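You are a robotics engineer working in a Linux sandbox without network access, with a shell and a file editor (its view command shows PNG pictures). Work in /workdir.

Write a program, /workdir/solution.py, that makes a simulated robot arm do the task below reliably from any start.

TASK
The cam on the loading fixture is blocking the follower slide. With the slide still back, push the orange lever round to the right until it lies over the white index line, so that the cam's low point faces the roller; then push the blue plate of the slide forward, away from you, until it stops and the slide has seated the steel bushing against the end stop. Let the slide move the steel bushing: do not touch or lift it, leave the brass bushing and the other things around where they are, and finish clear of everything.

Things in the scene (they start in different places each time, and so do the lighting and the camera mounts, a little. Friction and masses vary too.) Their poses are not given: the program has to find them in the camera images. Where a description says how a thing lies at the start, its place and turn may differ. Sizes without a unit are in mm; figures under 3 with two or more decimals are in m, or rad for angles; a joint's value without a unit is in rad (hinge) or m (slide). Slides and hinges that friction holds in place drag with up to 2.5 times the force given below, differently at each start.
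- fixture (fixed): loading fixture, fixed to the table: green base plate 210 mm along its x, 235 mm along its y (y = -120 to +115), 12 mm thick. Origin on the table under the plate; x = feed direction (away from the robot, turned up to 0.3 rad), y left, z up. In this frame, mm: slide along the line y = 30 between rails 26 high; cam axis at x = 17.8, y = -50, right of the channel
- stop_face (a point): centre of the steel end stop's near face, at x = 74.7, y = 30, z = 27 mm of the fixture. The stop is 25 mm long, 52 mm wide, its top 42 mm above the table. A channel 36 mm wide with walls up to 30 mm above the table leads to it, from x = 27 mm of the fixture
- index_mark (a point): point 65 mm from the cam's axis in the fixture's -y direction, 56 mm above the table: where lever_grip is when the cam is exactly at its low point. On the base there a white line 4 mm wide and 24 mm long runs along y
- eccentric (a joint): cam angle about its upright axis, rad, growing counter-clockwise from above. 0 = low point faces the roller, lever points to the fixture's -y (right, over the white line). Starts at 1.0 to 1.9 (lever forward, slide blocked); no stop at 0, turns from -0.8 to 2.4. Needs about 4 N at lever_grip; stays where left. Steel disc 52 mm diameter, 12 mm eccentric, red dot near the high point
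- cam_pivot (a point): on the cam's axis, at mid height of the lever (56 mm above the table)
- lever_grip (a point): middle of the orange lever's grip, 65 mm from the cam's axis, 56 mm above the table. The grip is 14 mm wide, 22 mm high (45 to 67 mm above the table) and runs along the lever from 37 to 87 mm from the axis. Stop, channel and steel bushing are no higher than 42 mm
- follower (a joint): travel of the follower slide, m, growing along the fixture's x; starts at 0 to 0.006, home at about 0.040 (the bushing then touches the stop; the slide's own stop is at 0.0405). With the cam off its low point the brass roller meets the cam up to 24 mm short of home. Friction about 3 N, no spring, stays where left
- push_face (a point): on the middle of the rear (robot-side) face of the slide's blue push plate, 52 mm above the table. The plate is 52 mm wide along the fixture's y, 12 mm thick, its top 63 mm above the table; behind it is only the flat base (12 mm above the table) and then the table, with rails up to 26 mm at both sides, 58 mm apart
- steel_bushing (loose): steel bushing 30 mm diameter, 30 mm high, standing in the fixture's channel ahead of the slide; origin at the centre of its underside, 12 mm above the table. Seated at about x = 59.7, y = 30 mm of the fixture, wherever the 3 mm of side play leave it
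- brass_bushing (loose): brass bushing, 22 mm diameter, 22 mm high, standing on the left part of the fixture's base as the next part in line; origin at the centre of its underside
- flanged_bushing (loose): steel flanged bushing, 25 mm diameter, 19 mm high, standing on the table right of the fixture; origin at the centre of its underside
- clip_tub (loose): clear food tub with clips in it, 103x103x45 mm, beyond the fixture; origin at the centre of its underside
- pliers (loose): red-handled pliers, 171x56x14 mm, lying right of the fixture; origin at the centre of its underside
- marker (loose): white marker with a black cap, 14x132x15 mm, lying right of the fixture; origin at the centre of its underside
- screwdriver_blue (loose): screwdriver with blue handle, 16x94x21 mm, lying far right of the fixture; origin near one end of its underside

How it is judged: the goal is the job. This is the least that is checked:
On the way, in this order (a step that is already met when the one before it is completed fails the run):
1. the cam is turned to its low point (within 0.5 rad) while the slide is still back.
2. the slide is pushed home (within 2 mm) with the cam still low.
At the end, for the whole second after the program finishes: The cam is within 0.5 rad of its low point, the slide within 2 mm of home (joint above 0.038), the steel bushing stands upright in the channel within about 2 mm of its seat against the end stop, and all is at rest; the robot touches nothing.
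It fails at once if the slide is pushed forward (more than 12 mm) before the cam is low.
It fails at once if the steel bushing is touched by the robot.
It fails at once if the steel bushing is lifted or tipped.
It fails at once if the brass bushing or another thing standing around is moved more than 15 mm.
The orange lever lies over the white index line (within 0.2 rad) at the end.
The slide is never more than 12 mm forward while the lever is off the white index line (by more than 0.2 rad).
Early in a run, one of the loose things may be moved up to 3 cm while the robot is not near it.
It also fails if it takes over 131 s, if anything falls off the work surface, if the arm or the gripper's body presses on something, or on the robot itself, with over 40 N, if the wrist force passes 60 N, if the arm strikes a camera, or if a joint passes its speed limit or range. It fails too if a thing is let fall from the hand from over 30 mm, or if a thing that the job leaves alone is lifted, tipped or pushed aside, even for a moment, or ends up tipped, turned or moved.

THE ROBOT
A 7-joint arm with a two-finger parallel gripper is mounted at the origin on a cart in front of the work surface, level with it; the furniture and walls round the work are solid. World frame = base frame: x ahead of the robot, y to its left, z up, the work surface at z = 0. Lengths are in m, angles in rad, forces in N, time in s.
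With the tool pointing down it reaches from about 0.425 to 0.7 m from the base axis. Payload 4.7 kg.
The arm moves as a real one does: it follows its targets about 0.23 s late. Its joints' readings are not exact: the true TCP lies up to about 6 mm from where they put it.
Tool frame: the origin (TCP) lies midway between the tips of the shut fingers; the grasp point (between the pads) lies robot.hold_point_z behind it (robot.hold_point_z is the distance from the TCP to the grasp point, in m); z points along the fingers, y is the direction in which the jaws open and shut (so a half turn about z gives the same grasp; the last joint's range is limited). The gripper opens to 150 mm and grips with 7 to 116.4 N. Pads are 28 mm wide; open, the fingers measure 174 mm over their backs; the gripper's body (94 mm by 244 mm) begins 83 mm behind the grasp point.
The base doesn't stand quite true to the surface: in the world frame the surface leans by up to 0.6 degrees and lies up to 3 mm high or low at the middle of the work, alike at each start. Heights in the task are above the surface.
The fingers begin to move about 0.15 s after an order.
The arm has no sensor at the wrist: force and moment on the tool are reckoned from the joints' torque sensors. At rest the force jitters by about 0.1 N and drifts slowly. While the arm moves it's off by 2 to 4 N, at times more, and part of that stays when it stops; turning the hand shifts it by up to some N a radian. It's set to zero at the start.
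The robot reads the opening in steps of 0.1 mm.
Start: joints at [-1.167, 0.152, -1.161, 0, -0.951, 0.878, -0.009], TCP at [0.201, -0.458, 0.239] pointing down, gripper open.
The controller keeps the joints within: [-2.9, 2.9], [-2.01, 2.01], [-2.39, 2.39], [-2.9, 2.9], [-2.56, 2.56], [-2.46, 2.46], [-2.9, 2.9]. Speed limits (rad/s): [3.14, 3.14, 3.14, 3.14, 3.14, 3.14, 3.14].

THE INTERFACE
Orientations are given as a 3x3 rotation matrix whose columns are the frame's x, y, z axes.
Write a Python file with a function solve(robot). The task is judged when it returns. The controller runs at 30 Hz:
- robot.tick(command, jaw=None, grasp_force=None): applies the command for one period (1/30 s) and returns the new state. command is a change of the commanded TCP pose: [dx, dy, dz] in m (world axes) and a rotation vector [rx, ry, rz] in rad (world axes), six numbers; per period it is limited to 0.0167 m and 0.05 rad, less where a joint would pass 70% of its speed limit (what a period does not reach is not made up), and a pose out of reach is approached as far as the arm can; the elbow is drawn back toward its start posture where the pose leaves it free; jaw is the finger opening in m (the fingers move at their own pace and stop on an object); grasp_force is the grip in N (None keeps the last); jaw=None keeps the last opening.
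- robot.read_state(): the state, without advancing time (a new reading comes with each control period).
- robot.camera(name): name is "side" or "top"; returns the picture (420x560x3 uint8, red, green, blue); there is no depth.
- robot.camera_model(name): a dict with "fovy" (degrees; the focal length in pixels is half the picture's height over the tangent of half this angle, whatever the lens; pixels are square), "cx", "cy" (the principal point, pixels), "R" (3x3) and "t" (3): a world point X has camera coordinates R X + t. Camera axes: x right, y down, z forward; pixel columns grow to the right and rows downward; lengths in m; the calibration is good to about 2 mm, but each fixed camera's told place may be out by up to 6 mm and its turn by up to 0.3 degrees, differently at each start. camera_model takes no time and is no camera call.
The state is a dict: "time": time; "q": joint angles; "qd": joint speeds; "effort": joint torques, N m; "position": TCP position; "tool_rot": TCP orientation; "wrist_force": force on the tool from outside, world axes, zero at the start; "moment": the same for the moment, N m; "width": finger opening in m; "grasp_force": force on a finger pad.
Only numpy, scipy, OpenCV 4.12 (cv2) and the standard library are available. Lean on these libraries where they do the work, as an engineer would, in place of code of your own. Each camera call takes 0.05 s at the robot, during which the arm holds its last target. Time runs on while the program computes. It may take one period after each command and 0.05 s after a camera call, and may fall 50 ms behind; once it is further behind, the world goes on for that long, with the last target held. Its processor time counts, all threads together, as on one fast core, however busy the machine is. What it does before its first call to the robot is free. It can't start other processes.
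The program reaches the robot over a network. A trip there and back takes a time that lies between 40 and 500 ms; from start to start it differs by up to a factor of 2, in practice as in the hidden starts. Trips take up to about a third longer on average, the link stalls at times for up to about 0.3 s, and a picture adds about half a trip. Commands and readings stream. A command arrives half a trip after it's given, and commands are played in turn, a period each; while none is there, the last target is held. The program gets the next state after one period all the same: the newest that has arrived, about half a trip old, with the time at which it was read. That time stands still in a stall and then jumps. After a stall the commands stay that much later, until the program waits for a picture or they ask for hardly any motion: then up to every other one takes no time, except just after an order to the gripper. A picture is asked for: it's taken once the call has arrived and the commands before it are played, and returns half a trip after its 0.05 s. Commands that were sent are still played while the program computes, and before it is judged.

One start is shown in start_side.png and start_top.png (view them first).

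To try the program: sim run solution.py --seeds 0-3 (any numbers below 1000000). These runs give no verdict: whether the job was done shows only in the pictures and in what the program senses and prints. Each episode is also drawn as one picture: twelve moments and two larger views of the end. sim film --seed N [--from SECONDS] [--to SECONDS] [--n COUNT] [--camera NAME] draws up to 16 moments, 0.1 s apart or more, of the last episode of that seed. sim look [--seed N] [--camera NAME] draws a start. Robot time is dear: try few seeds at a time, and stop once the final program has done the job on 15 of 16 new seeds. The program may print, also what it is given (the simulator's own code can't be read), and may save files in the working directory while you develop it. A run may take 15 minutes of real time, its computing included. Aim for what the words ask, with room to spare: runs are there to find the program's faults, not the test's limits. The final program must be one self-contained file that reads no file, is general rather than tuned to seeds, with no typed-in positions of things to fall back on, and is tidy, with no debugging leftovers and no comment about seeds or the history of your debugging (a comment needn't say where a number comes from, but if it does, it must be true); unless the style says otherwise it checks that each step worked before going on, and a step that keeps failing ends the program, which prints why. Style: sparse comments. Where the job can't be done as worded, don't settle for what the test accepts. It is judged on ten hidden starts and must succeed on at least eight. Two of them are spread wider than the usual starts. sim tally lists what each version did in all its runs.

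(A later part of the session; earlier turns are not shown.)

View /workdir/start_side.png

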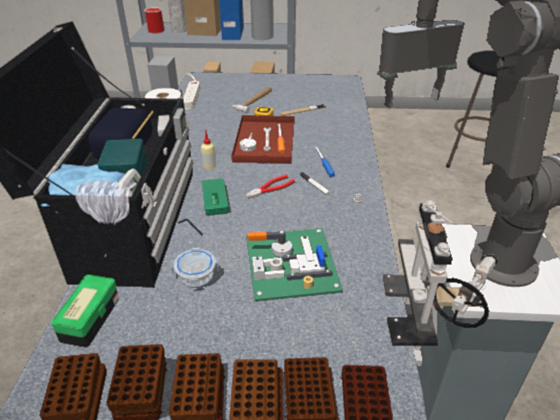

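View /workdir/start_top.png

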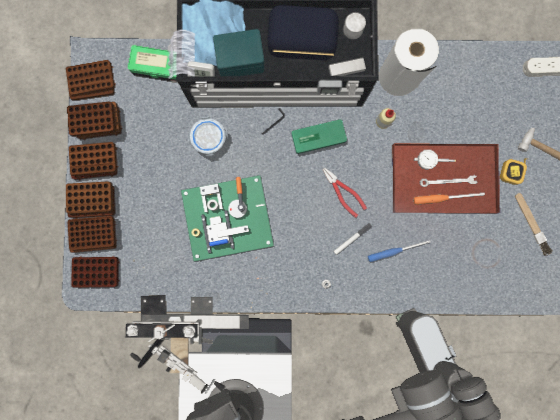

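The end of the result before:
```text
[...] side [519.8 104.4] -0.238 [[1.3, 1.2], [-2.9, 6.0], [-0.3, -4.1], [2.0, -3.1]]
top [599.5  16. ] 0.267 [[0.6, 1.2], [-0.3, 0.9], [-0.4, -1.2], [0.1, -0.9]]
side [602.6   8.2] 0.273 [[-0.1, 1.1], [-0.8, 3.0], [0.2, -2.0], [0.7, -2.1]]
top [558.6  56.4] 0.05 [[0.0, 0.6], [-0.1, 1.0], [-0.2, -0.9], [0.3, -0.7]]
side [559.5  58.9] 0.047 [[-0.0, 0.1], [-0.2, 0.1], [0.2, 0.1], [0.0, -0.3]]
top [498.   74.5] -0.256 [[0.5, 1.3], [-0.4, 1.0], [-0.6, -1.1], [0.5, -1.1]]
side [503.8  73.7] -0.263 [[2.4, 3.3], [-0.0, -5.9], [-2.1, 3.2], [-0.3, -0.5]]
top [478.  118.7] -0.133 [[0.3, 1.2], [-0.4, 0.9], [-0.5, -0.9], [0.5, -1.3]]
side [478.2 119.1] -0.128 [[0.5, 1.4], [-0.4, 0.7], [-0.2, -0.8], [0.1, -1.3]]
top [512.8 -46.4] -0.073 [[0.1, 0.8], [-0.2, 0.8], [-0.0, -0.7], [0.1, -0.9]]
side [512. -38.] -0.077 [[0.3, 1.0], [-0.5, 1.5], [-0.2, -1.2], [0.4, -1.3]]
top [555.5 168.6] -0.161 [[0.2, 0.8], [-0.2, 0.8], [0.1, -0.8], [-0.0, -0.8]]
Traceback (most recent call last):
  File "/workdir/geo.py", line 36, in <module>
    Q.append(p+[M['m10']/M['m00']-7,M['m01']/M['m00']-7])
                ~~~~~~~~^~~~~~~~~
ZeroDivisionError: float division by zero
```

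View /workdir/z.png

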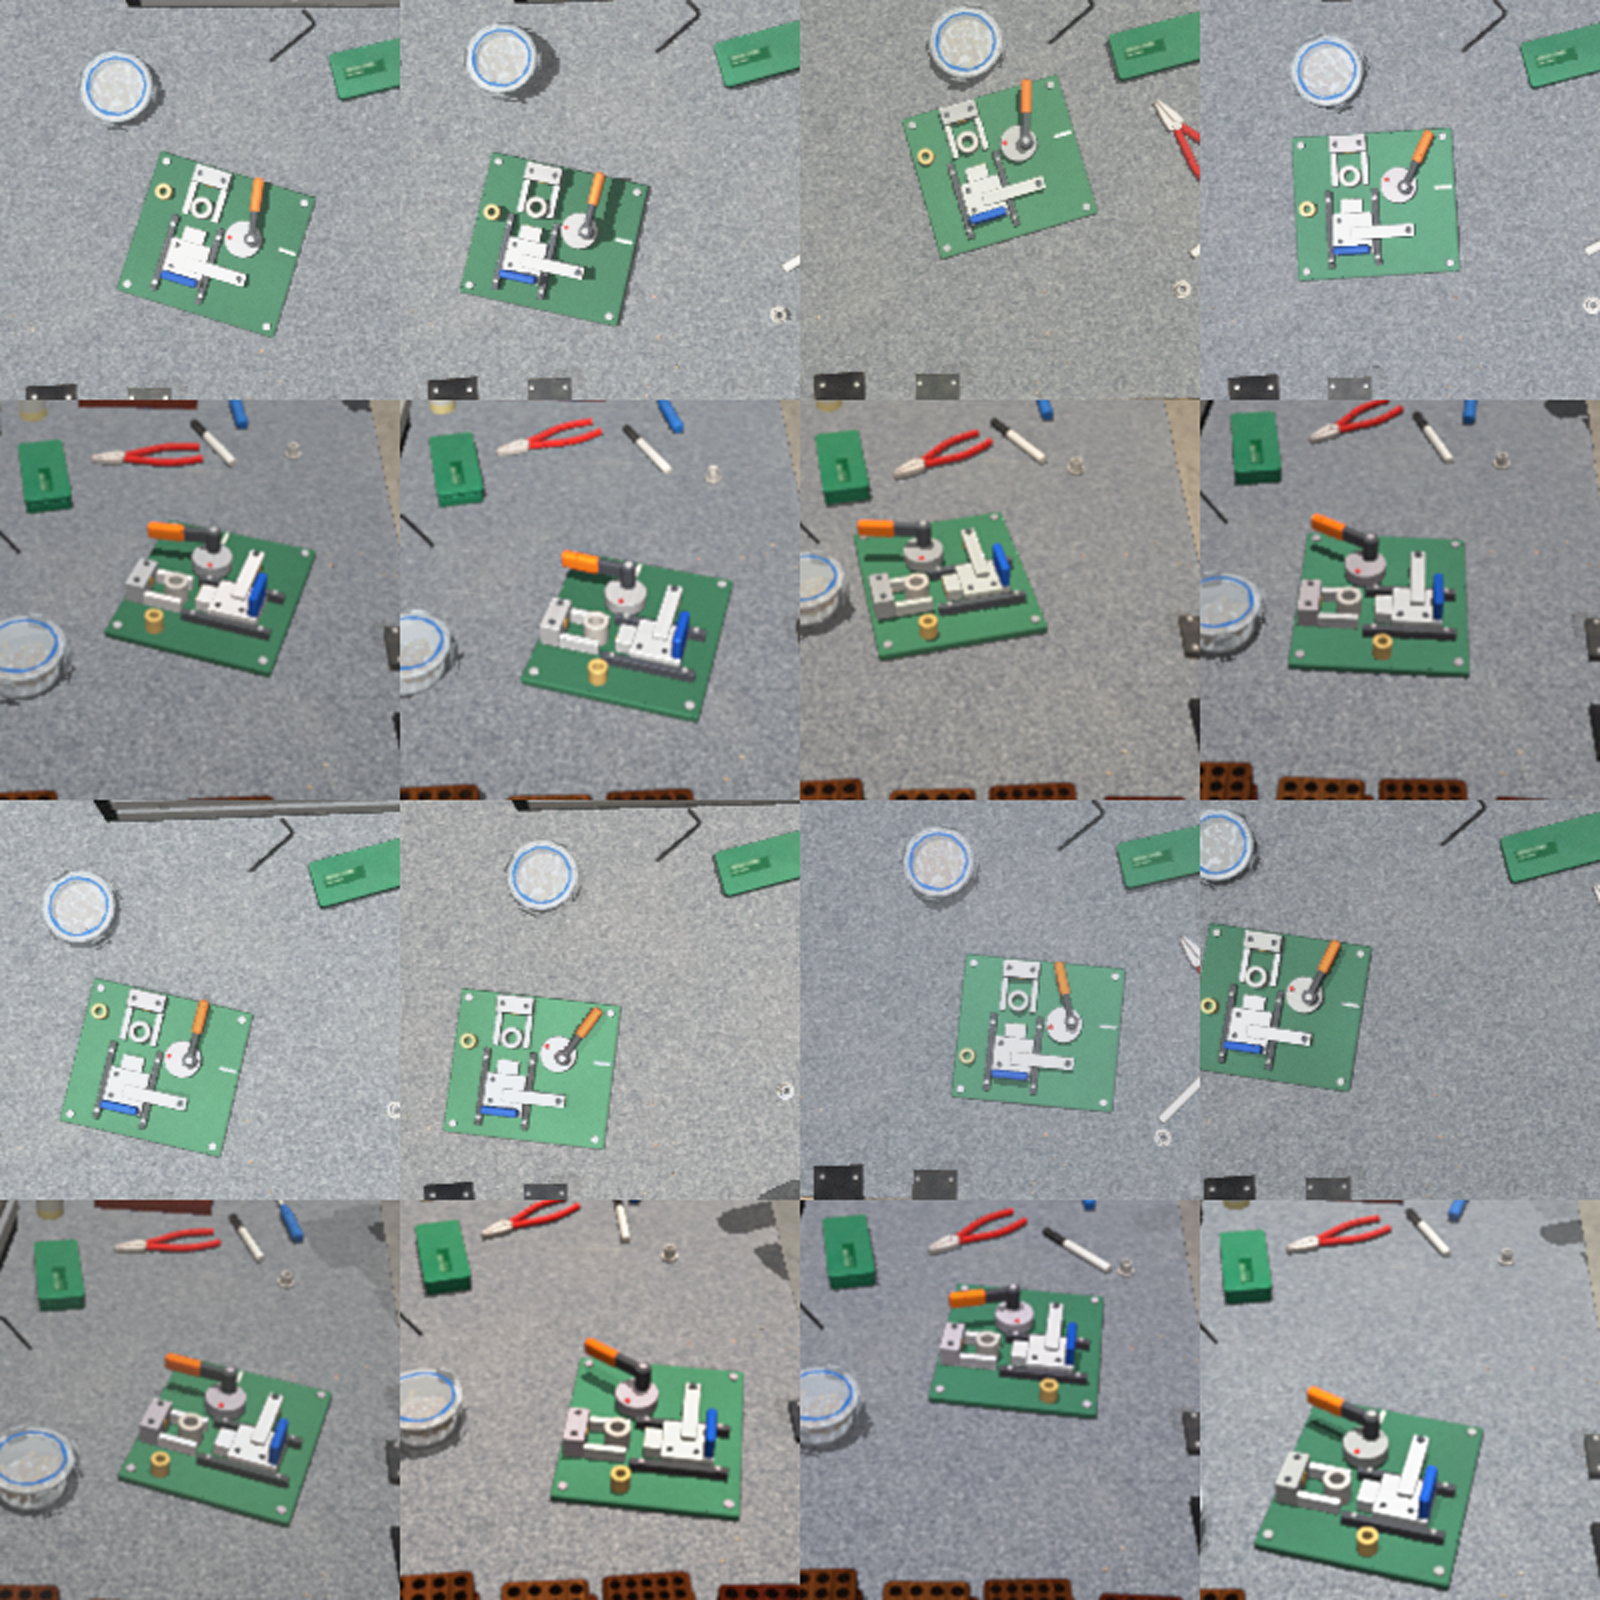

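```bash
cd /workdir; cat > vis.py <<'E'
import cv2
import numpy as np
from scipy.optimize import minimize_scalar
from scipy.spatial.transform import Rotation

# Fixture geometry in its own frame, m.
BASE_SIZE = np.array([0.210, 0.235])
BASE_CENTRE = np.array([0.0, -0.0025])
BASE_TOP = 0.012
SCREWS = BASE_CENTRE + np.array([[-1, -1], [1, -1], [1, 1], [-1, 1]]) * [0.0924, 0.1036]
SCREW_Z = 0.014
PIVOT = np.array([0.0178, -0.050])
GRIP_RADIUS, GRIP_Z, GRIP_HALF_WIDTH = 0.062, 0.056, 0.007
SLIDE_Y = 0.030
PLATE_Z = 0.052
MM = 0.001


class Failure(Exception):
    pass


def rot2(angle):
    c, s = np.cos(angle), np.sin(angle)
    return np.array([[c, -s], [s, c]])


def lever_point(angle, radius, sideways=0.0):
    """Fixture xy of a point on the lever; sideways counts counter-clockwise."""
    return PIVOT + rot2(angle) @ [sideways, -radius]


def planar_pose(origin, yaw):
    pose = np.eye(3)
    pose[:2, :2], pose[:2, 2] = rot2(yaw), origin
    return pose


class View:
    """A camera, with the fixture's pose as that camera sees it."""

    def __init__(self, name, model, shape=(420, 560)):
        self.name = name
        f = shape[0] / 2 / np.tan(np.radians(model["fovy"]) / 2)
        intrinsics = np.array([[f, 0, model["cx"]], [0, f, model["cy"]], [0, 0, 1]])
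        self.projection = intrinsics @ np.c_[model["R"], model["t"]]
        self.origin, self.yaw = np.zeros(2), 0.0

    def to_world(self, xy):
        return self.origin + rot2(self.yaw) @ xy

    def rectify(self, image, z, low, high, step=MM):
        """The picture laid on the fixture's plane z; columns are x, rows are y."""
        p = self.projection
        plane = np.c_[p[:, :2], p[:, 2] * z + p[:, 3]]
        grid = np.array([[step, 0, low[0]], [0, step, low[1]], [0, 0, 1]])
        size = np.rint(np.subtract(high, low) / step).astype(int) + 1
        return cv2.warpPerspective(image, plane @ planar_pose(self.origin, self.yaw) @ grid,
                                   tuple(map(int, size)), flags=cv2.INTER_LINEAR | cv2.WARP_INVERSE_MAP)

    def find_base(self, image):
        low, step = np.array([0.2, -0.6]), 2 * MM
        self.origin, self.yaw = np.zeros(2), 0.0
        hsv = cv2.cvtColor(self.rectify(image, BASE_TOP, low, (0.95, 0.6), step), cv2.COLOR_RGB2HSV)
        green = cv2.inRange(hsv, (55, 50, 25), (90, 255, 255))
        green = cv2.morphologyEx(green, cv2.MORPH_OPEN, np.ones((3, 3), np.uint8))
        green = cv2.morphologyEx(green, cv2.MORPH_CLOSE, np.ones((5, 5), np.uint8))
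        for contour in cv2.findContours(green, cv2.RETR_EXTERNAL, cv2.CHAIN_APPROX_SIMPLE)[0]:
            centre, size, degrees = cv2.minAreaRect(contour)
            if degrees > 45:
                size, degrees = size[::-1], degrees - 90
            if np.abs(np.multiply(size, step) - BASE_SIZE).max() < 0.018:
                self.yaw = np.radians(degrees)
                self.origin = low + np.multiply(centre, step) - rot2(self.yaw) @ BASE_CENTRE
                return True
        return False

    def fit_screws(self, image):
        """Refine the pose on the base's corner screws, of which the lever may hide one."""
        low, reach = np.array([-0.16, -0.17]), 25
        flat = self.rectify(image, SCREW_Z, low, -low).astype(np.float32)
        white = flat.min(axis=2)
        spots = cv2.GaussianBlur(white, None, 2.5) - cv2.GaussianBlur(white, None, 5)

        def patch(point, half):
            return cv2.getRectSubPix(spots, (2 * half + 1,) * 2, tuple(map(float, (point - low) / MM)))

        votes = sum(np.clip(patch(screw, reach), 0, 15) for screw in SCREWS)
        shift = (np.array(cv2.minMaxLoc(cv2.GaussianBlur(votes, None, 1.5))[3]) - reach) * MM
        model, seen = [], []
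        for screw in SCREWS:
            _, peak, _, at = cv2.minMaxLoc(patch(screw + shift, 5))
            near = screw + shift + (np.array(at) - 5) * MM
            if peak > 4:
                m = cv2.moments(np.clip(patch(near, 6) - peak / 2, 0, None))
                model.append(screw)
                seen.append(near + (np.array([m["m10"], m["m01"]]) / m["m00"] - 6) * MM)
        if len(seen) < 3:
            return False
        model, seen = np.array(model), np.array(seen)
        origin, yaw, error = rigid_fit(model, seen)
        if error > 1.5 * MM and len(seen) == 4:
            origin, yaw, error = min((rigid_fit(np.delete(model, i, 0), np.delete(seen, i, 0))
                                      for i in range(4)), key=lambda fit: fit[2])
        self.err = error
        if error > 3 * MM:
            return False
        self.origin, self.yaw = self.to_world(origin), self.yaw + yaw
        return True

    def blob(self, image, z, low, high, hues, colour):
        """Fixture xy of the centre, and area, of the largest patch of a colour."""
        flat = self.rectify(image, z, low, high)
        mask = cv2.inRange(cv2.cvtColor(flat, cv2.COLOR_RGB2HSV), (hues[0], 120, 50), (hues[1], 255, 255))
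        return flat, mask


def rigid_fit(model, seen):
    a, b = model - model.mean(0), seen - seen.mean(0)
    yaw = np.arctan2(np.sum(a[:, 0] * b[:, 1] - a[:, 1] * b[:, 0]), np.sum(a * b))
    origin = seen.mean(0) - rot2(yaw) @ model.mean(0)
    return origin, yaw, np.linalg.norm(a @ rot2(yaw).T - b, axis=1).max()
E
cat > t1.py <<'E'
from vis import *
import glob,pickle
o=[];o2=[]
for f in sorted(glob.glob('data/g_*')):
    d=pickle.load(open(f,'rb'))
    t=View('top',d['top'][1]);s=View('side',d['side'][1])
    a=t.find_base(d['top'][0]),t.fit_screws(d['top'][0]);s.origin,s.yaw=t.origin,t.yaw
    b=s.fit_screws(d['side'][0])
    print(a,b,t.origin.round(4),round(t.yaw,3),((s.origin-t.origin)*1e3).round(1),round(s.yaw-t.yaw,3),round(t.err*1e3,1),round(s.err*1e3,1))
    for v,oo in((t,o),(s,o2)):
        im=d[v.name][0]
        for nm,hu,z in(('or',(4,17),.056),('bl',(103,125),.052)):
            fl,m=v.blob(im,z,(-.13,-.16),(.13,.13),hu,0)
            n,l,st,c=cv2.connectedComponentsWithStats(m);i=1+st[1:,4].argmax();p=c[i]*MM+(-.13,-.16)
            q=p-PIVOT
            print('   ',v.name,nm,st[1:,4],(p*1e3).round(1),(round(np.arctan2(q[0],-q[1]),3),round(np.hypot(*q)*1e3,1)) if nm=='or' else '',np.median(cv2.cvtColor(fl,cv2.COLOR_RGB2HSV)[l==i],axis=0))
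        r=v.rectify(im,.042,(-.13,-.14),(.13,.13),.0005)
        for p in (PIVOT,(.0747,.03),(.0597,.03),(-.075,.03)): cv2.circle(r,tuple(np.rint((np.array(p)+(.13,.14))/.0005).astype(int).tolist()),3,(255,0,255),-1)
        oo.append(r[::-1])
cv2.imwrite('z.png',np.vstack([np.hstack(o[:3]),np.hstack(o2[:3])])[...,::-1])
m=t.projection
for nm,px,z in(('toolbox',(280,105),0),('toolbox',(280,85),.25),('mech',(170,325),.2),('mech',(150,297),0)):
    v=np.linalg.solve(np.c_[m[:,:2],m[:,2]*z+m[:,3]],[*px,1]);print(nm,v[:2]/v[2])
E
python3 t1.py
```

```text
(True, True) True [0.521  0.0086] -0.294 [-5.1 10.4] -0.004 0.5 1.8
    top or [675] [ 80.2 -40.5] (np.float64(1.723), np.float64(63.1)) [ 14. 155. 238.]
    top bl [542] [-63.6  29.9]  [109. 169. 210.]
    side or [1583] [ 77.6 -37.1] (np.float64(1.784), np.float64(61.1)) [ 13. 221. 200.]
    side bl [1078] [-65.4  33.1]  [109.  208.  146.5]
(True, True) True [0.5176 0.0919] -0.248 [ 2.7 11.3] 0.007 0.6 2.3
    top or [527] [ 82.4 -52.7] (np.float64(1.528), np.float64(64.7)) [ 14. 154. 228.]
    top bl [564] [-64.7  29.8]  [110. 160. 209.]
    side or [1365    3] [ 78.4 -50. ] (np.float64(1.571), np.float64(60.6)) [ 13. 216. 240.]
    side bl [951] [-65.4  32.8]  [110. 206. 177.]
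(True, True) True [0.5994 0.0159] 0.267 [ 3.7 -7.3] 0.004 1.0 1.0
    top or [671] [ 78.1 -67.6] (np.float64(1.286), np.float64(62.9)) [ 13. 165. 236.]
    top bl [601] [-67.2  30.2]  [109. 169. 204.]
    side or [1583] [ 76.9 -68.2] (np.float64(1.272), np.float64(61.8)) [ 12. 221. 195.]
    side bl [1068] [-66.   33.3]  [108.  203.  159.5]
(True, True) True [0.5586 0.0563] 0.05 [0.9 3.7] -0.002 0.7 0.7
    top or [677] [ 73.8 -79.4] (np.float64(1.087), np.float64(63.2)) [ 13. 159. 236.]
    top bl [570] [-66.4  30. ]  [110. 161. 200.]
    side or [1383] [ 74.3 -80.9] (np.float64(1.07), np.float64(64.4)) [ 12. 222. 189.]
    side bl [840] [-66.6  31.8]  [109.  205.  160.5]
(True, True) True [0.4979 0.0743] -0.256 [7.2 3. ] 0.01 1.0 1.5
    top or [620] [ 80.6 -51.4] (np.float64(1.548), np.float64(62.8)) [ 15. 163. 228.]
    top bl [548] [-66.2  30.4]  [108.  168.  216.5]
    side or [1341] [ 78.9 -50.9] (np.float64(1.556), np.float64(61.2)) [ 11. 182. 178.]
    side bl [843] [-66.7  30.8]  [109. 174. 167.]
(True, True) True [0.478  0.1186] -0.133 [0.3 1.6] 0.005 0.9 1.0
    top or [660] [ 72.  -80.7] (np.float64(1.055), np.float64(62.3)) [ 14. 160. 225.]
    top bl [554] [-66.6  30. ]  [109.  168.  211.5]
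    side or [1231    2    1    3    1] [ 72.9 -82.1] (np.float64(1.044), np.float64(63.8)) [ 12. 225. 200.]
    side bl [742] [-66.8  31.2]  [109. 208. 197.]
(True, True) True [ 0.5127 -0.0464] -0.073 [-0.7  9.7] -0.005 0.6 1.2
    top or [537] [ 77.5 -30.4] (np.float64(1.887), np.float64(62.8)) [ 15. 147. 215.]
    top bl [508] [-65.9  30.5]  [111. 156. 199.]
    side or [1608] [ 76.3 -31.6] (np.float64(1.875), np.float64(61.3)) [ 13. 223. 184.]
    side bl [838] [-65.6  31.3]  [110. 207. 173.]
(True, True) True [0.5554 0.1684] -0.161 [-1.4  3.2] 0.001 0.6 0.6
    top or [708] [ 77.6 -69. ] (np.float64(1.263), np.float64(62.7)) [ 14. 166. 215.]
    top bl [575] [-64.1  30.1]  [110. 176. 197.]
    side or [1074] [ 77.7 -68. ] (np.float64(1.278), np.float64(62.5)) [ 13.  220.  186.5]
    side bl [885] [-64.6  31.4]  [110. 201. 205.]
toolbox [ 0.86717575 -0.15627334]
toolbox [ 0.85296103 -0.14769961]
mech [0.2654941  0.13241898]
mech [0.3182865  0.22109751]
```

View /workdir/z.png

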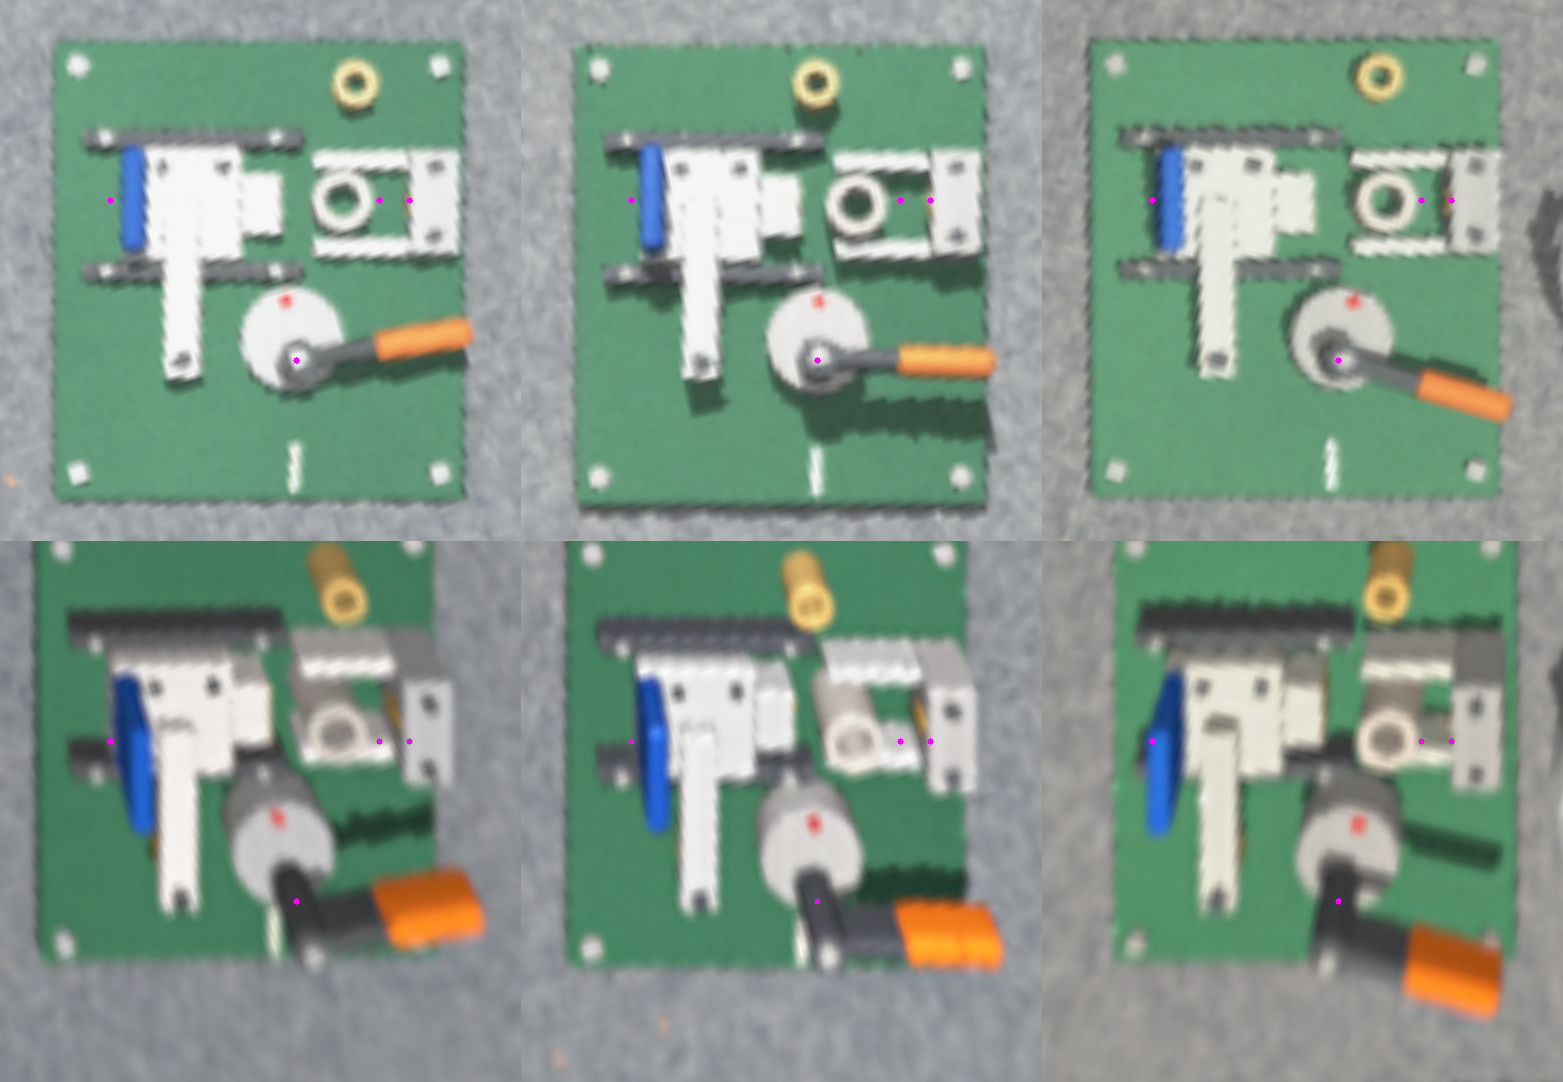

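```bash
cd /workdir; cat vis.py > exp1.py; cat >> exp1.py <<'E'
import pickle
def down(yaw):
    c,s=np.cos(yaw),np.sin(yaw)
    return np.array([[-c,-s,0],[-s,c,0],[0,0,-1.]])
def solve(robot):
    L=[];pics=[]
    t=View('top',robot.camera_model('top'));s=View('side',robot.camera_model('side'))
    a=robot.camera('top');b=robot.camera('side')
    t.find_base(a);t.fit_screws(a);s.origin,s.yaw=t.origin,t.yaw;s.fit_screws(b)
    org=(t.origin+s.origin)/2;yaw=t.yaw
    W=lambda x,y,z:np.r_[org+rot2(yaw)@[x,y],z]
    st=robot.read_state();C=dict(p=st['position'].copy(),R=Rotation.from_matrix(st['tool_rot']),s=st)
    def tick(p,R):
        st=robot.tick(np.r_[p-C['p'],(R*C['R'].inv()).as_rotvec()],jaw=0.,grasp_force=40);C.update(p=p,R=R,s=st);L.append((p.copy(),R.as_matrix(),st));return st
    def move(p,R,v,wait=45,tag=''):
        R=Rotation.from_matrix(R);p0,R0=C['p'],C['R'];rv=(R*R0.inv()).as_rotvec()
        n=int(30*max(np.linalg.norm(p-p0)/v,np.linalg.norm(rv)/.7,.4))
        for i in range(1,n+1):
            u=(1-np.cos(np.pi*i/n))/2;tick(p0+(p-p0)*u,Rotation.from_rotvec(rv*u)*R0)
        for i in range(wait):st=tick(p,R)
        st=C['s']
        print(tag,round(st['time'],2),p.round(3),'err',((st['position']-p)*1e3).round(1),(Rotation.from_matrix(st['tool_rot'])*R.inv()).as_rotvec().round(3),'q',st['q'].round(2),'F',st['wrist_force'].round(1))
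    move(np.array([.45,-.3,.24]),down(-.5),.2,0)
    move(W(-.03,-.09,.12),down(yaw),.2)
    move(W(-.03,-.09,.03),down(yaw),.1)
    pics.append(robot.camera('side'))
    f0=C['s']['wrist_force'][2]
    while C['p'][2]>-.005:
        st=tick(C['p']-[0,0,.004/30],C['R'])
        if st['wrist_force'][2]-f0>8:break
    move(C['p'],down(yaw),.1,30,'touch')
    move(W(-.03,-.09,.12),down(yaw),.1)
    move(W(-.03,-.09,.12),down(yaw-1.57),.1)
    pics.append(robot.camera('side'));pics.append(robot.camera('top'))
    move(np.array([.42,0,.2]),down(0),.1)
    move(np.array([.42,-.1,.1]),down(0),.1)
    move(np.array([.35,-.1,.07]),down(0),.1)
    pics.append(robot.camera('side'));pics.append(robot.camera('top'))
    pickle.dump((L,pics),open('data/exp1.pkl','wb'))
E
sim run exp1.py --seeds 3; python3 -c "
import pickle,numpy as np,cv2
L,p=pickle.load(open('data/exp1.pkl','rb'))
for i,(c,R,s) in enumerate(L[:560]):
    if i%6==0: print(i,round(s['time'],2),(c*1e3).round(1),(s['position']*1e3).round(1),s['wrist_force'].round(1),s['width'],np.abs(s['qd']).max().round(3))
a=np.hstack([cv2.resize(x[90:300,200:410],None,fx=4,fy=4,interpolation=cv2.INTER_CUBIC) for x in p[:2]])
b=cv2.resize(np.hstack(p[2:]),(1680,420))
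cv2.imwrite('z.png',np.vstack([a,b])[...,::-1])"
```

View /workdir/z.png

```text
seed 3: ran (37.81 s)
  peaks (forces smoothed over 0.04 s; joint_speed as a share of its limit): {'wrist_N': 27.51, 'joint_speed': 0.35}
  printed:
     2.88 [ 0.45 -0.3   0.24] err [-125.2  -79.2    3. ] [-0.001 -0.005 -0.33 ] q [-0.87  0.15 -1.16  0.   -0.95  0.88 -0.04] F [-1.1 -2.5  2.7]
     5.87 [ 0.533 -0.033  0.12 ] err [ 1.  -4.1  8.2] [-0.004 -0.017  0.001] q [-0.08  0.24 -1.32 -0.   -0.86  0.7  -0.13] F [-0.2 -0.9  1.4]
     8.24 [ 0.533 -0.033  0.03 ] err [ 1.2 -4.   8.2] [-0.004 -0.018  0.002] q [-0.08  0.3  -1.46 -0.   -0.79  0.57 -0.13] F [-1.2 -1.6  1.8]
    touch 17.67 [ 0.533 -0.033  0.001] err [ 1.  -3.9 12.5] [-0.004 -0.017  0.002] q [-0.08  0.32 -1.5  -0.   -0.77  0.54 -0.13] F [-7.1 -1.2 26.1]
     20.38 [ 0.533 -0.033  0.12 ] err [ 0.9 -4.   8.2] [-0.004 -0.017  0.001] q [-0.08  0.24 -1.32 -0.   -0.86  0.71 -0.13] F [-1.5 -0.3  1.9]
     24.1 [ 0.533 -0.033  0.12 ] err [ 0.8 -3.9  8. ] [-0.017  0.004  0.001] q [-0.06  0.26 -1.3  -0.02 -0.86  0.72  1.46] F [ 0.5 -1.2  1.7]
     29.42 [0.42 0.   0.2 ] err [ 1.  -4.   8.2] [-0.005 -0.017  0.002] q [-0.02 -0.09 -1.46 -0.   -1.01  0.74 -0.02] F [-0.8 -0.8  1.5]
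     32.27 [ 0.42 -0.1   0.1 ] err [ 1.2 -4.   8.2] [-0.004 -0.018  0.001] q [-0.25 -0.03 -1.64  0.   -0.93  0.58 -0.25] F [-1.6 -1.2  1.5]
     34.52 [ 0.35 -0.1   0.07] err [ 0.9 -4.2  8.2] [-0.005 -0.017  0.001] q [-0.3  -0.2  -1.86  0.   -0.96  0.49 -0.3 ] F [-0.1  0.2  1.5]
seed 3 drawn, picture: /workdir/pics/film_9_3.png
1 run
0 1.42 [ 199.9 -453.8  230.3] [ 199.6 -454.   230.4] [ 1.  -1.8  1.5] 0.149919 0.001
6 1.64 [ 214.9 -444.6  230.9] [ 199.5 -453.9  230.2] [ 0.2 -2.2  0.6] 0.149919 0.001
12 1.83 [ 249.7 -423.1  232.2] [ 199.6 -454.   230.3] [-0.1 -2.5  1.2] 0.149919 0.003
18 2.04 [ 298.2 -393.4  234.1] [ 199.5 -454.   230.3] [ 0.4 -2.6  0.7] 0.149919 0.003
24 2.21 [ 351.4 -360.6  236.2] [ 200.9 -453.2  230.5] [-2.9 -2.8 -0.9] 0.129591 0.144
30 2.44 [ 399.8 -330.9  238.1] [ 228.6 -440.2  237.6] [-0.9 -2.6  0.4] 0.078892 0.382
36 2.63 [ 434.7 -309.4  239.4] [ 266.7 -418.2  240.2] [-1.4 -3.   2.6] 0.036663 0.534
42 2.84 [ 449.7 -300.2  240. ] [ 316.3 -384.6  242.5] [ 0.6 -1.2  3.4] 0.001573 0.601
48 3.03 [ 452.5 -292.   236.4] [ 363.8 -353.9  244.5] [-0.2 -0.7  1.1] 0.000484 0.55
54 3.23 [ 461.7 -262.6  223.2] [ 405.8 -326.5  246.1] [-1.3 -3.   0.9] 0.000484 0.4
60 3.42 [ 476.1 -216.6  202.5] [ 436.5 -306.9  247.2] [-0.8 -0.4  1.8] 0.000484 0.209
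66 3.58 [ 493.2 -162.   177.9] [ 446.7 -303.5  247.9] [-1.4 -0.4  1.3] 0.000484 0.068
72 3.83 [ 510.  -108.2  153.7] [ 451.4 -298.5  246.8] [-1.7 -1.   3.8] 0.000484 0.137
78 4.01 [523.7 -64.5 134. ] [ 460.2 -278.1  234.2] [-1.3 -3.2  1.6] 0.000484 0.352
84 4.24 [531.9 -38.4 122.3] [ 478.2 -226.9  212.4] [-1.  -1.7  1.9] 0.000484 0.498
90 4.44 [533.5 -33.3 120. ] [ 492.9 -173.3  188.4] [-1.2 -1.3  2.7] 0.000484 0.54
96 4.62 [533.5 -33.3 120. ] [ 506.9 -126.8  169.8] [-0.8 -0.   1.3] 0.000484 0.52
102 4.81 [533.5 -33.3 120. ] [521.5 -77.9 151.7] [-1.5  0.4  2.3] 0.000484 0.463
108 5.04 [533.5 -33.3 120. ] [531.4 -45.6 135.9] [-0.3 -1.6  0.9] 0.000484 0.127
114 5.24 [533.5 -33.3 120. ] [533.8 -39.  130.2] [-1.3  0.3  0.7] 0.000484 0.019
120 5.42 [533.5 -33.3 120. ] [534.3 -38.4 128.8] [-1.5 -1.   1.1] 0.000484 0.005
126 5.64 [533.5 -33.3 120. ] [534.5 -37.6 128.4] [-0.6 -0.9  1.1] 0.000484 0.001
132 5.83 [533.5 -33.3 120. ] [534.5 -37.4 128.3] [-0.1 -0.9  1.6] 0.000484 0.002
138 6.03 [533.5 -33.3 112. ] [534.5 -37.3 128.2] [-0.3 -0.6  1.3] 0.000484 0.002
144 6.24 [533.5 -33.3  85.8] [534.5 -37.3 128.2] [-0.3 -0.6  1.6] 0.000484 0.001
150 6.42 [533.5 -33.3  54.1] [534.6 -37.2 128.2] [-0.2 -0.5  1.5] 0.000484 0.001
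156 6.61 [533.5 -33.3  32.9] [534.8 -37.3 127.2] [-0.3  0.3  3.3] 0.000484 0.043
162 6.82 [533.5 -33.3  30. ] [534.8 -37.3 113.8] [-2.2 -1.4  2.3] 0.000484 0.175
168 7.02 [533.5 -33.3  30. ] [534.8 -37.3  89.2] [-2.2 -2.4  2.9] 0.000484 0.233
174 7.22 [533.5 -33.3  30. ] [534.4 -37.2  60. ] [ 0.1 -0.8  1. ] 0.000484 0.18
180 7.35 [533.5 -33.3  30. ] [534.2 -37.2  47.5] [-2.1 -1.4  0.6] 0.000484 0.106
186 7.6 [533.5 -33.3  30. ] [534.8 -37.2  39.7] [-1.3 -2.1  1.7] 0.000484 0.015
192 7.84 [533.5 -33.3  30. ] [534.7 -37.2  38.6] [-1.1 -1.4  1.8] 0.000484 0.004
198 8.02 [533.5 -33.3  30. ] [534.6 -37.2  38.3] [-1.1 -1.4  2. ] 0.000484 0.003
204 8.24 [533.5 -33.3  30. ] [534.7 -37.2  38.2] [-1.2 -1.6  1.8] 0.000484 0.002
210 9.22 [533.5 -33.3  29.2] [534.8 -37.2  38.1] [-1.3 -1.1  1.5] 0.000484 0.001
216 9.44 [533.5 -33.3  28.4] [534.8 -37.2  38.1] [-1.3 -1.1  1.5] 0.000484 0.001
222 9.59 [533.5 -33.3  27.6] [534.8 -37.2  38.1] [-1.4 -1.2  1.6] 0.000484 0.001
228 9.82 [533.5 -33.3  26.8] [534.8 -37.2  38.1] [-1.3 -1.1  1.6] 0.000484 0.0
234 10.01 [533.5 -33.3  26. ] [534.5 -37.2  37.6] [-1.4 -1.   2.6] 0.000484 0.006
240 10.22 [533.5 -33.3  25.2] [534.  -37.2  36.4] [-1.3 -1.4  2.4] 0.000484 0.005
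246 10.44 [533.5 -33.3  24.4] [533.7 -37.2  35.5] [-2.4 -1.2  1.9] 0.000484 0.005
252 10.63 [533.5 -33.3  23.6] [533.9 -37.2  34.8] [-2.3 -1.   1.9] 0.000484 0.012
258 10.81 [533.5 -33.3  22.8] [534.4 -37.2  34.2] [-1.9 -1.5  1.7] 0.000484 0.008
264 11.05 [533.5 -33.3  22. ] [534.5 -37.2  33.2] [-2.  -1.1  2.1] 0.000484 0.006
270 11.18 [533.5 -33.3  21.2] [534.5 -37.2  32.7] [-1.6 -1.   2.2] 0.000484 0.006
276 11.4 [533.5 -33.3  20.4] [534.5 -37.2  31.8] [-2.1 -1.2  1.4] 0.000484 0.006
282 11.65 [533.5 -33.3  19.6] [534.5 -37.2  30.8] [-2.4 -0.7  1.3] 0.000484 0.006
288 11.85 [533.5 -33.3  18.8] [534.5 -37.2  30.1] [-2.5 -1.1  1. ] 0.000484 0.006
294 12.03 [533.5 -33.3  18. ] [534.5 -37.2  29.3] [-2.3 -0.6  0.9] 0.000484 0.006
300 12.23 [533.5 -33.3  17.2] [534.5 -37.2  28.5] [-1.9 -0.9  0.8] 0.000484 0.003
306 12.45 [533.5 -33.3  16.4] [534.6 -37.2  27.8] [-2.  -1.1  1.3] 0.000484 0.007
312 12.63 [533.5 -33.3  15.6] [534.5 -37.2  26.9] [-1.8 -0.5  0.5] 0.000484 0.006
318 12.83 [533.5 -33.3  14.8] [534.5 -37.2  26.2] [-2.6 -0.8  1.4] 0.000484 0.005
324 13.05 [533.5 -33.3  14. ] [534.5 -37.2  25.3] [-2.4 -0.3  0.5] 0.000484 0.006
330 13.22 [533.5 -33.3  13.2] [534.5 -37.2  24.5] [-2.3 -0.8  1.1] 0.000484 0.007
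336 13.43 [533.5 -33.3  12.4] [534.5 -37.2  23.6] [-2.  -0.7  0.7] 0.000484 0.006
342 13.62 [533.5 -33.3  11.6] [534.5 -37.2  22.9] [-1.5 -0.2  0.6] 0.000484 0.006
348 13.81 [533.5 -33.3  10.8] [534.5 -37.2  22.2] [-2.  -0.3  1.5] 0.000484 0.005
354 14.03 [533.5 -33.3  10. ] [534.5 -37.2  21.3] [-1.9  0.   1.5] 0.000484 0.006
360 14.22 [533.5 -33.3   9.2] [534.5 -37.2  20.5] [-1.8  0.3  1.8] 0.000484 0.005
366 14.44 [533.5 -33.3   8.4] [534.6 -37.2  19.8] [-1.8 -0.5  1.3] 0.000484 0.006
372 14.58 [533.5 -33.3   7.6] [534.5 -37.2  19.1] [-2.9 -0.   1.5] 0.000484 0.007
378 14.85 [533.5 -33.3   6.8] [534.5 -37.2  18. ] [-3.  -0.4  1.3] 0.000484 0.005
384 15.03 [533.5 -33.3   6. ] [534.5 -37.2  17.2] [-3.6 -0.8  0.8] 0.000484 0.005
390 15.25 [533.5 -33.3   5.2] [534.5 -37.2  16.4] [-2.9 -1.   1.9] 0.000484 0.005
396 15.45 [533.5 -33.3   4.4] [534.5 -37.2  15.6] [-2.4 -1.6  1.5] 0.000484 0.005
402 15.65 [533.5 -33.3   3.6] [534.5 -37.2  15. ] [-1.9 -1.1  1.9] 0.000484 0.005
408 15.8 [533.5 -33.3   2.8] [534.6 -37.2  14.4] [-0.7 -1.5  2.3] 0.000484 0.007
414 16.02 [533.5 -33.3   2. ] [534.5 -37.2  13.6] [-1.5 -1.9  5.5] 0.000484 0.007
420 16.21 [533.5 -33.3   1.2] [534.5 -37.2  13.5] [-2.5 -1.8  8.9] 0.000484 0.002
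426 16.41 [533.5 -33.3   0.9] [534.5 -37.2  13.5] [-3.6 -1.8 13.2] 0.000484 0.002
432 16.64 [533.5 -33.3   0.9] [534.5 -37.2  13.5] [-4.9 -1.5 17.9] 0.000484 0.001
438 16.81 [533.5 -33.3   0.9] [534.5 -37.2  13.4] [-5.8 -1.6 21. ] 0.000484 0.002
444 16.99 [533.5 -33.3   0.9] [534.5 -37.2  13.4] [-6.7 -1.3 24.7] 0.000484 0.002
450 17.24 [533.5 -33.3   0.9] [534.5 -37.2  13.4] [-7.  -1.2 25.9] 0.000484 0.001
456 17.43 [533.5 -33.3   0.9] [534.5 -37.2  13.4] [-7.1 -1.2 26.1] 0.000484 0.001
462 17.62 [533.5 -33.3   0.9] [534.5 -37.2  13.4] [-7.1 -1.2 26.1] 0.000484 0.001
468 17.81 [533.5 -33.3   4.7] [534.5 -37.2  13.4] [-7.1 -1.1 26.2] 0.000484 0.001
474 18.02 [533.5 -33.3  23.3] [534.5 -37.2  13.4] [-7.1 -1.1 26.3] 0.000484 0.001
480 18.25 [533.5 -33.3  52.5] [534.5 -37.2  13.4] [-7.  -1.2 26.4] 0.000484 0.001
486 18.38 [533.5 -33.3  83.9] [534.5 -37.2  13.4] [-6.9 -1.3 26.4] 0.000484 0.001
492 18.6 [533.5 -33.3 108.6] [534.5 -37.2  13.4] [-4.5 -1.3 20.1] 0.000484 0.014
498 18.85 [533.5 -33.3 119.8] [530.5 -36.9  32.2] [-2.4 -0.1  0.4] 0.000484 0.224
504 19.04 [533.5 -33.3 120. ] [534.3 -37.2  64.6] [-0.4 -1.   1.3] 0.000484 0.243
510 19.25 [533.5 -33.3 120. ] [535.1 -37.3  96.5] [-2.5 -1.4  2.8] 0.000484 0.223
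516 19.45 [533.5 -33.3 120. ] [535.  -37.3 117.7] [-1.5 -0.7  1.7] 0.000484 0.129
522 19.56 [533.5 -33.3 120. ] [534.8 -37.3 123.6] [-1.  -2.   1.2] 0.000484 0.066
528 19.85 [533.5 -33.3 120. ] [534.3 -37.2 127.5] [-0.9 -1.   1.6] 0.000484 0.008
534 20.03 [533.5 -33.3 120. ] [534.4 -37.2 128. ] [-1.  -0.1  2.2] 0.000484 0.003
540 20.23 [533.5 -33.3 120. ] [534.4 -37.2 128.1] [-1.3 -0.5  2. ] 0.000484 0.001
546 20.43 [533.5 -33.3 120. ] [534.4 -37.2 128.2] [-1.5 -0.3  1.8] 0.000484 0.001
552 20.65 [533.5 -33.3 120. ] [534.3 -37.2 128.2] [-1.4 -0.4  1.7] 0.000484 0.001
558 20.85 [533.5 -33.3 120. ] [534.3 -37.2 128.3] [-1.5 -0.5  1.7] 0.000484 0.001
```

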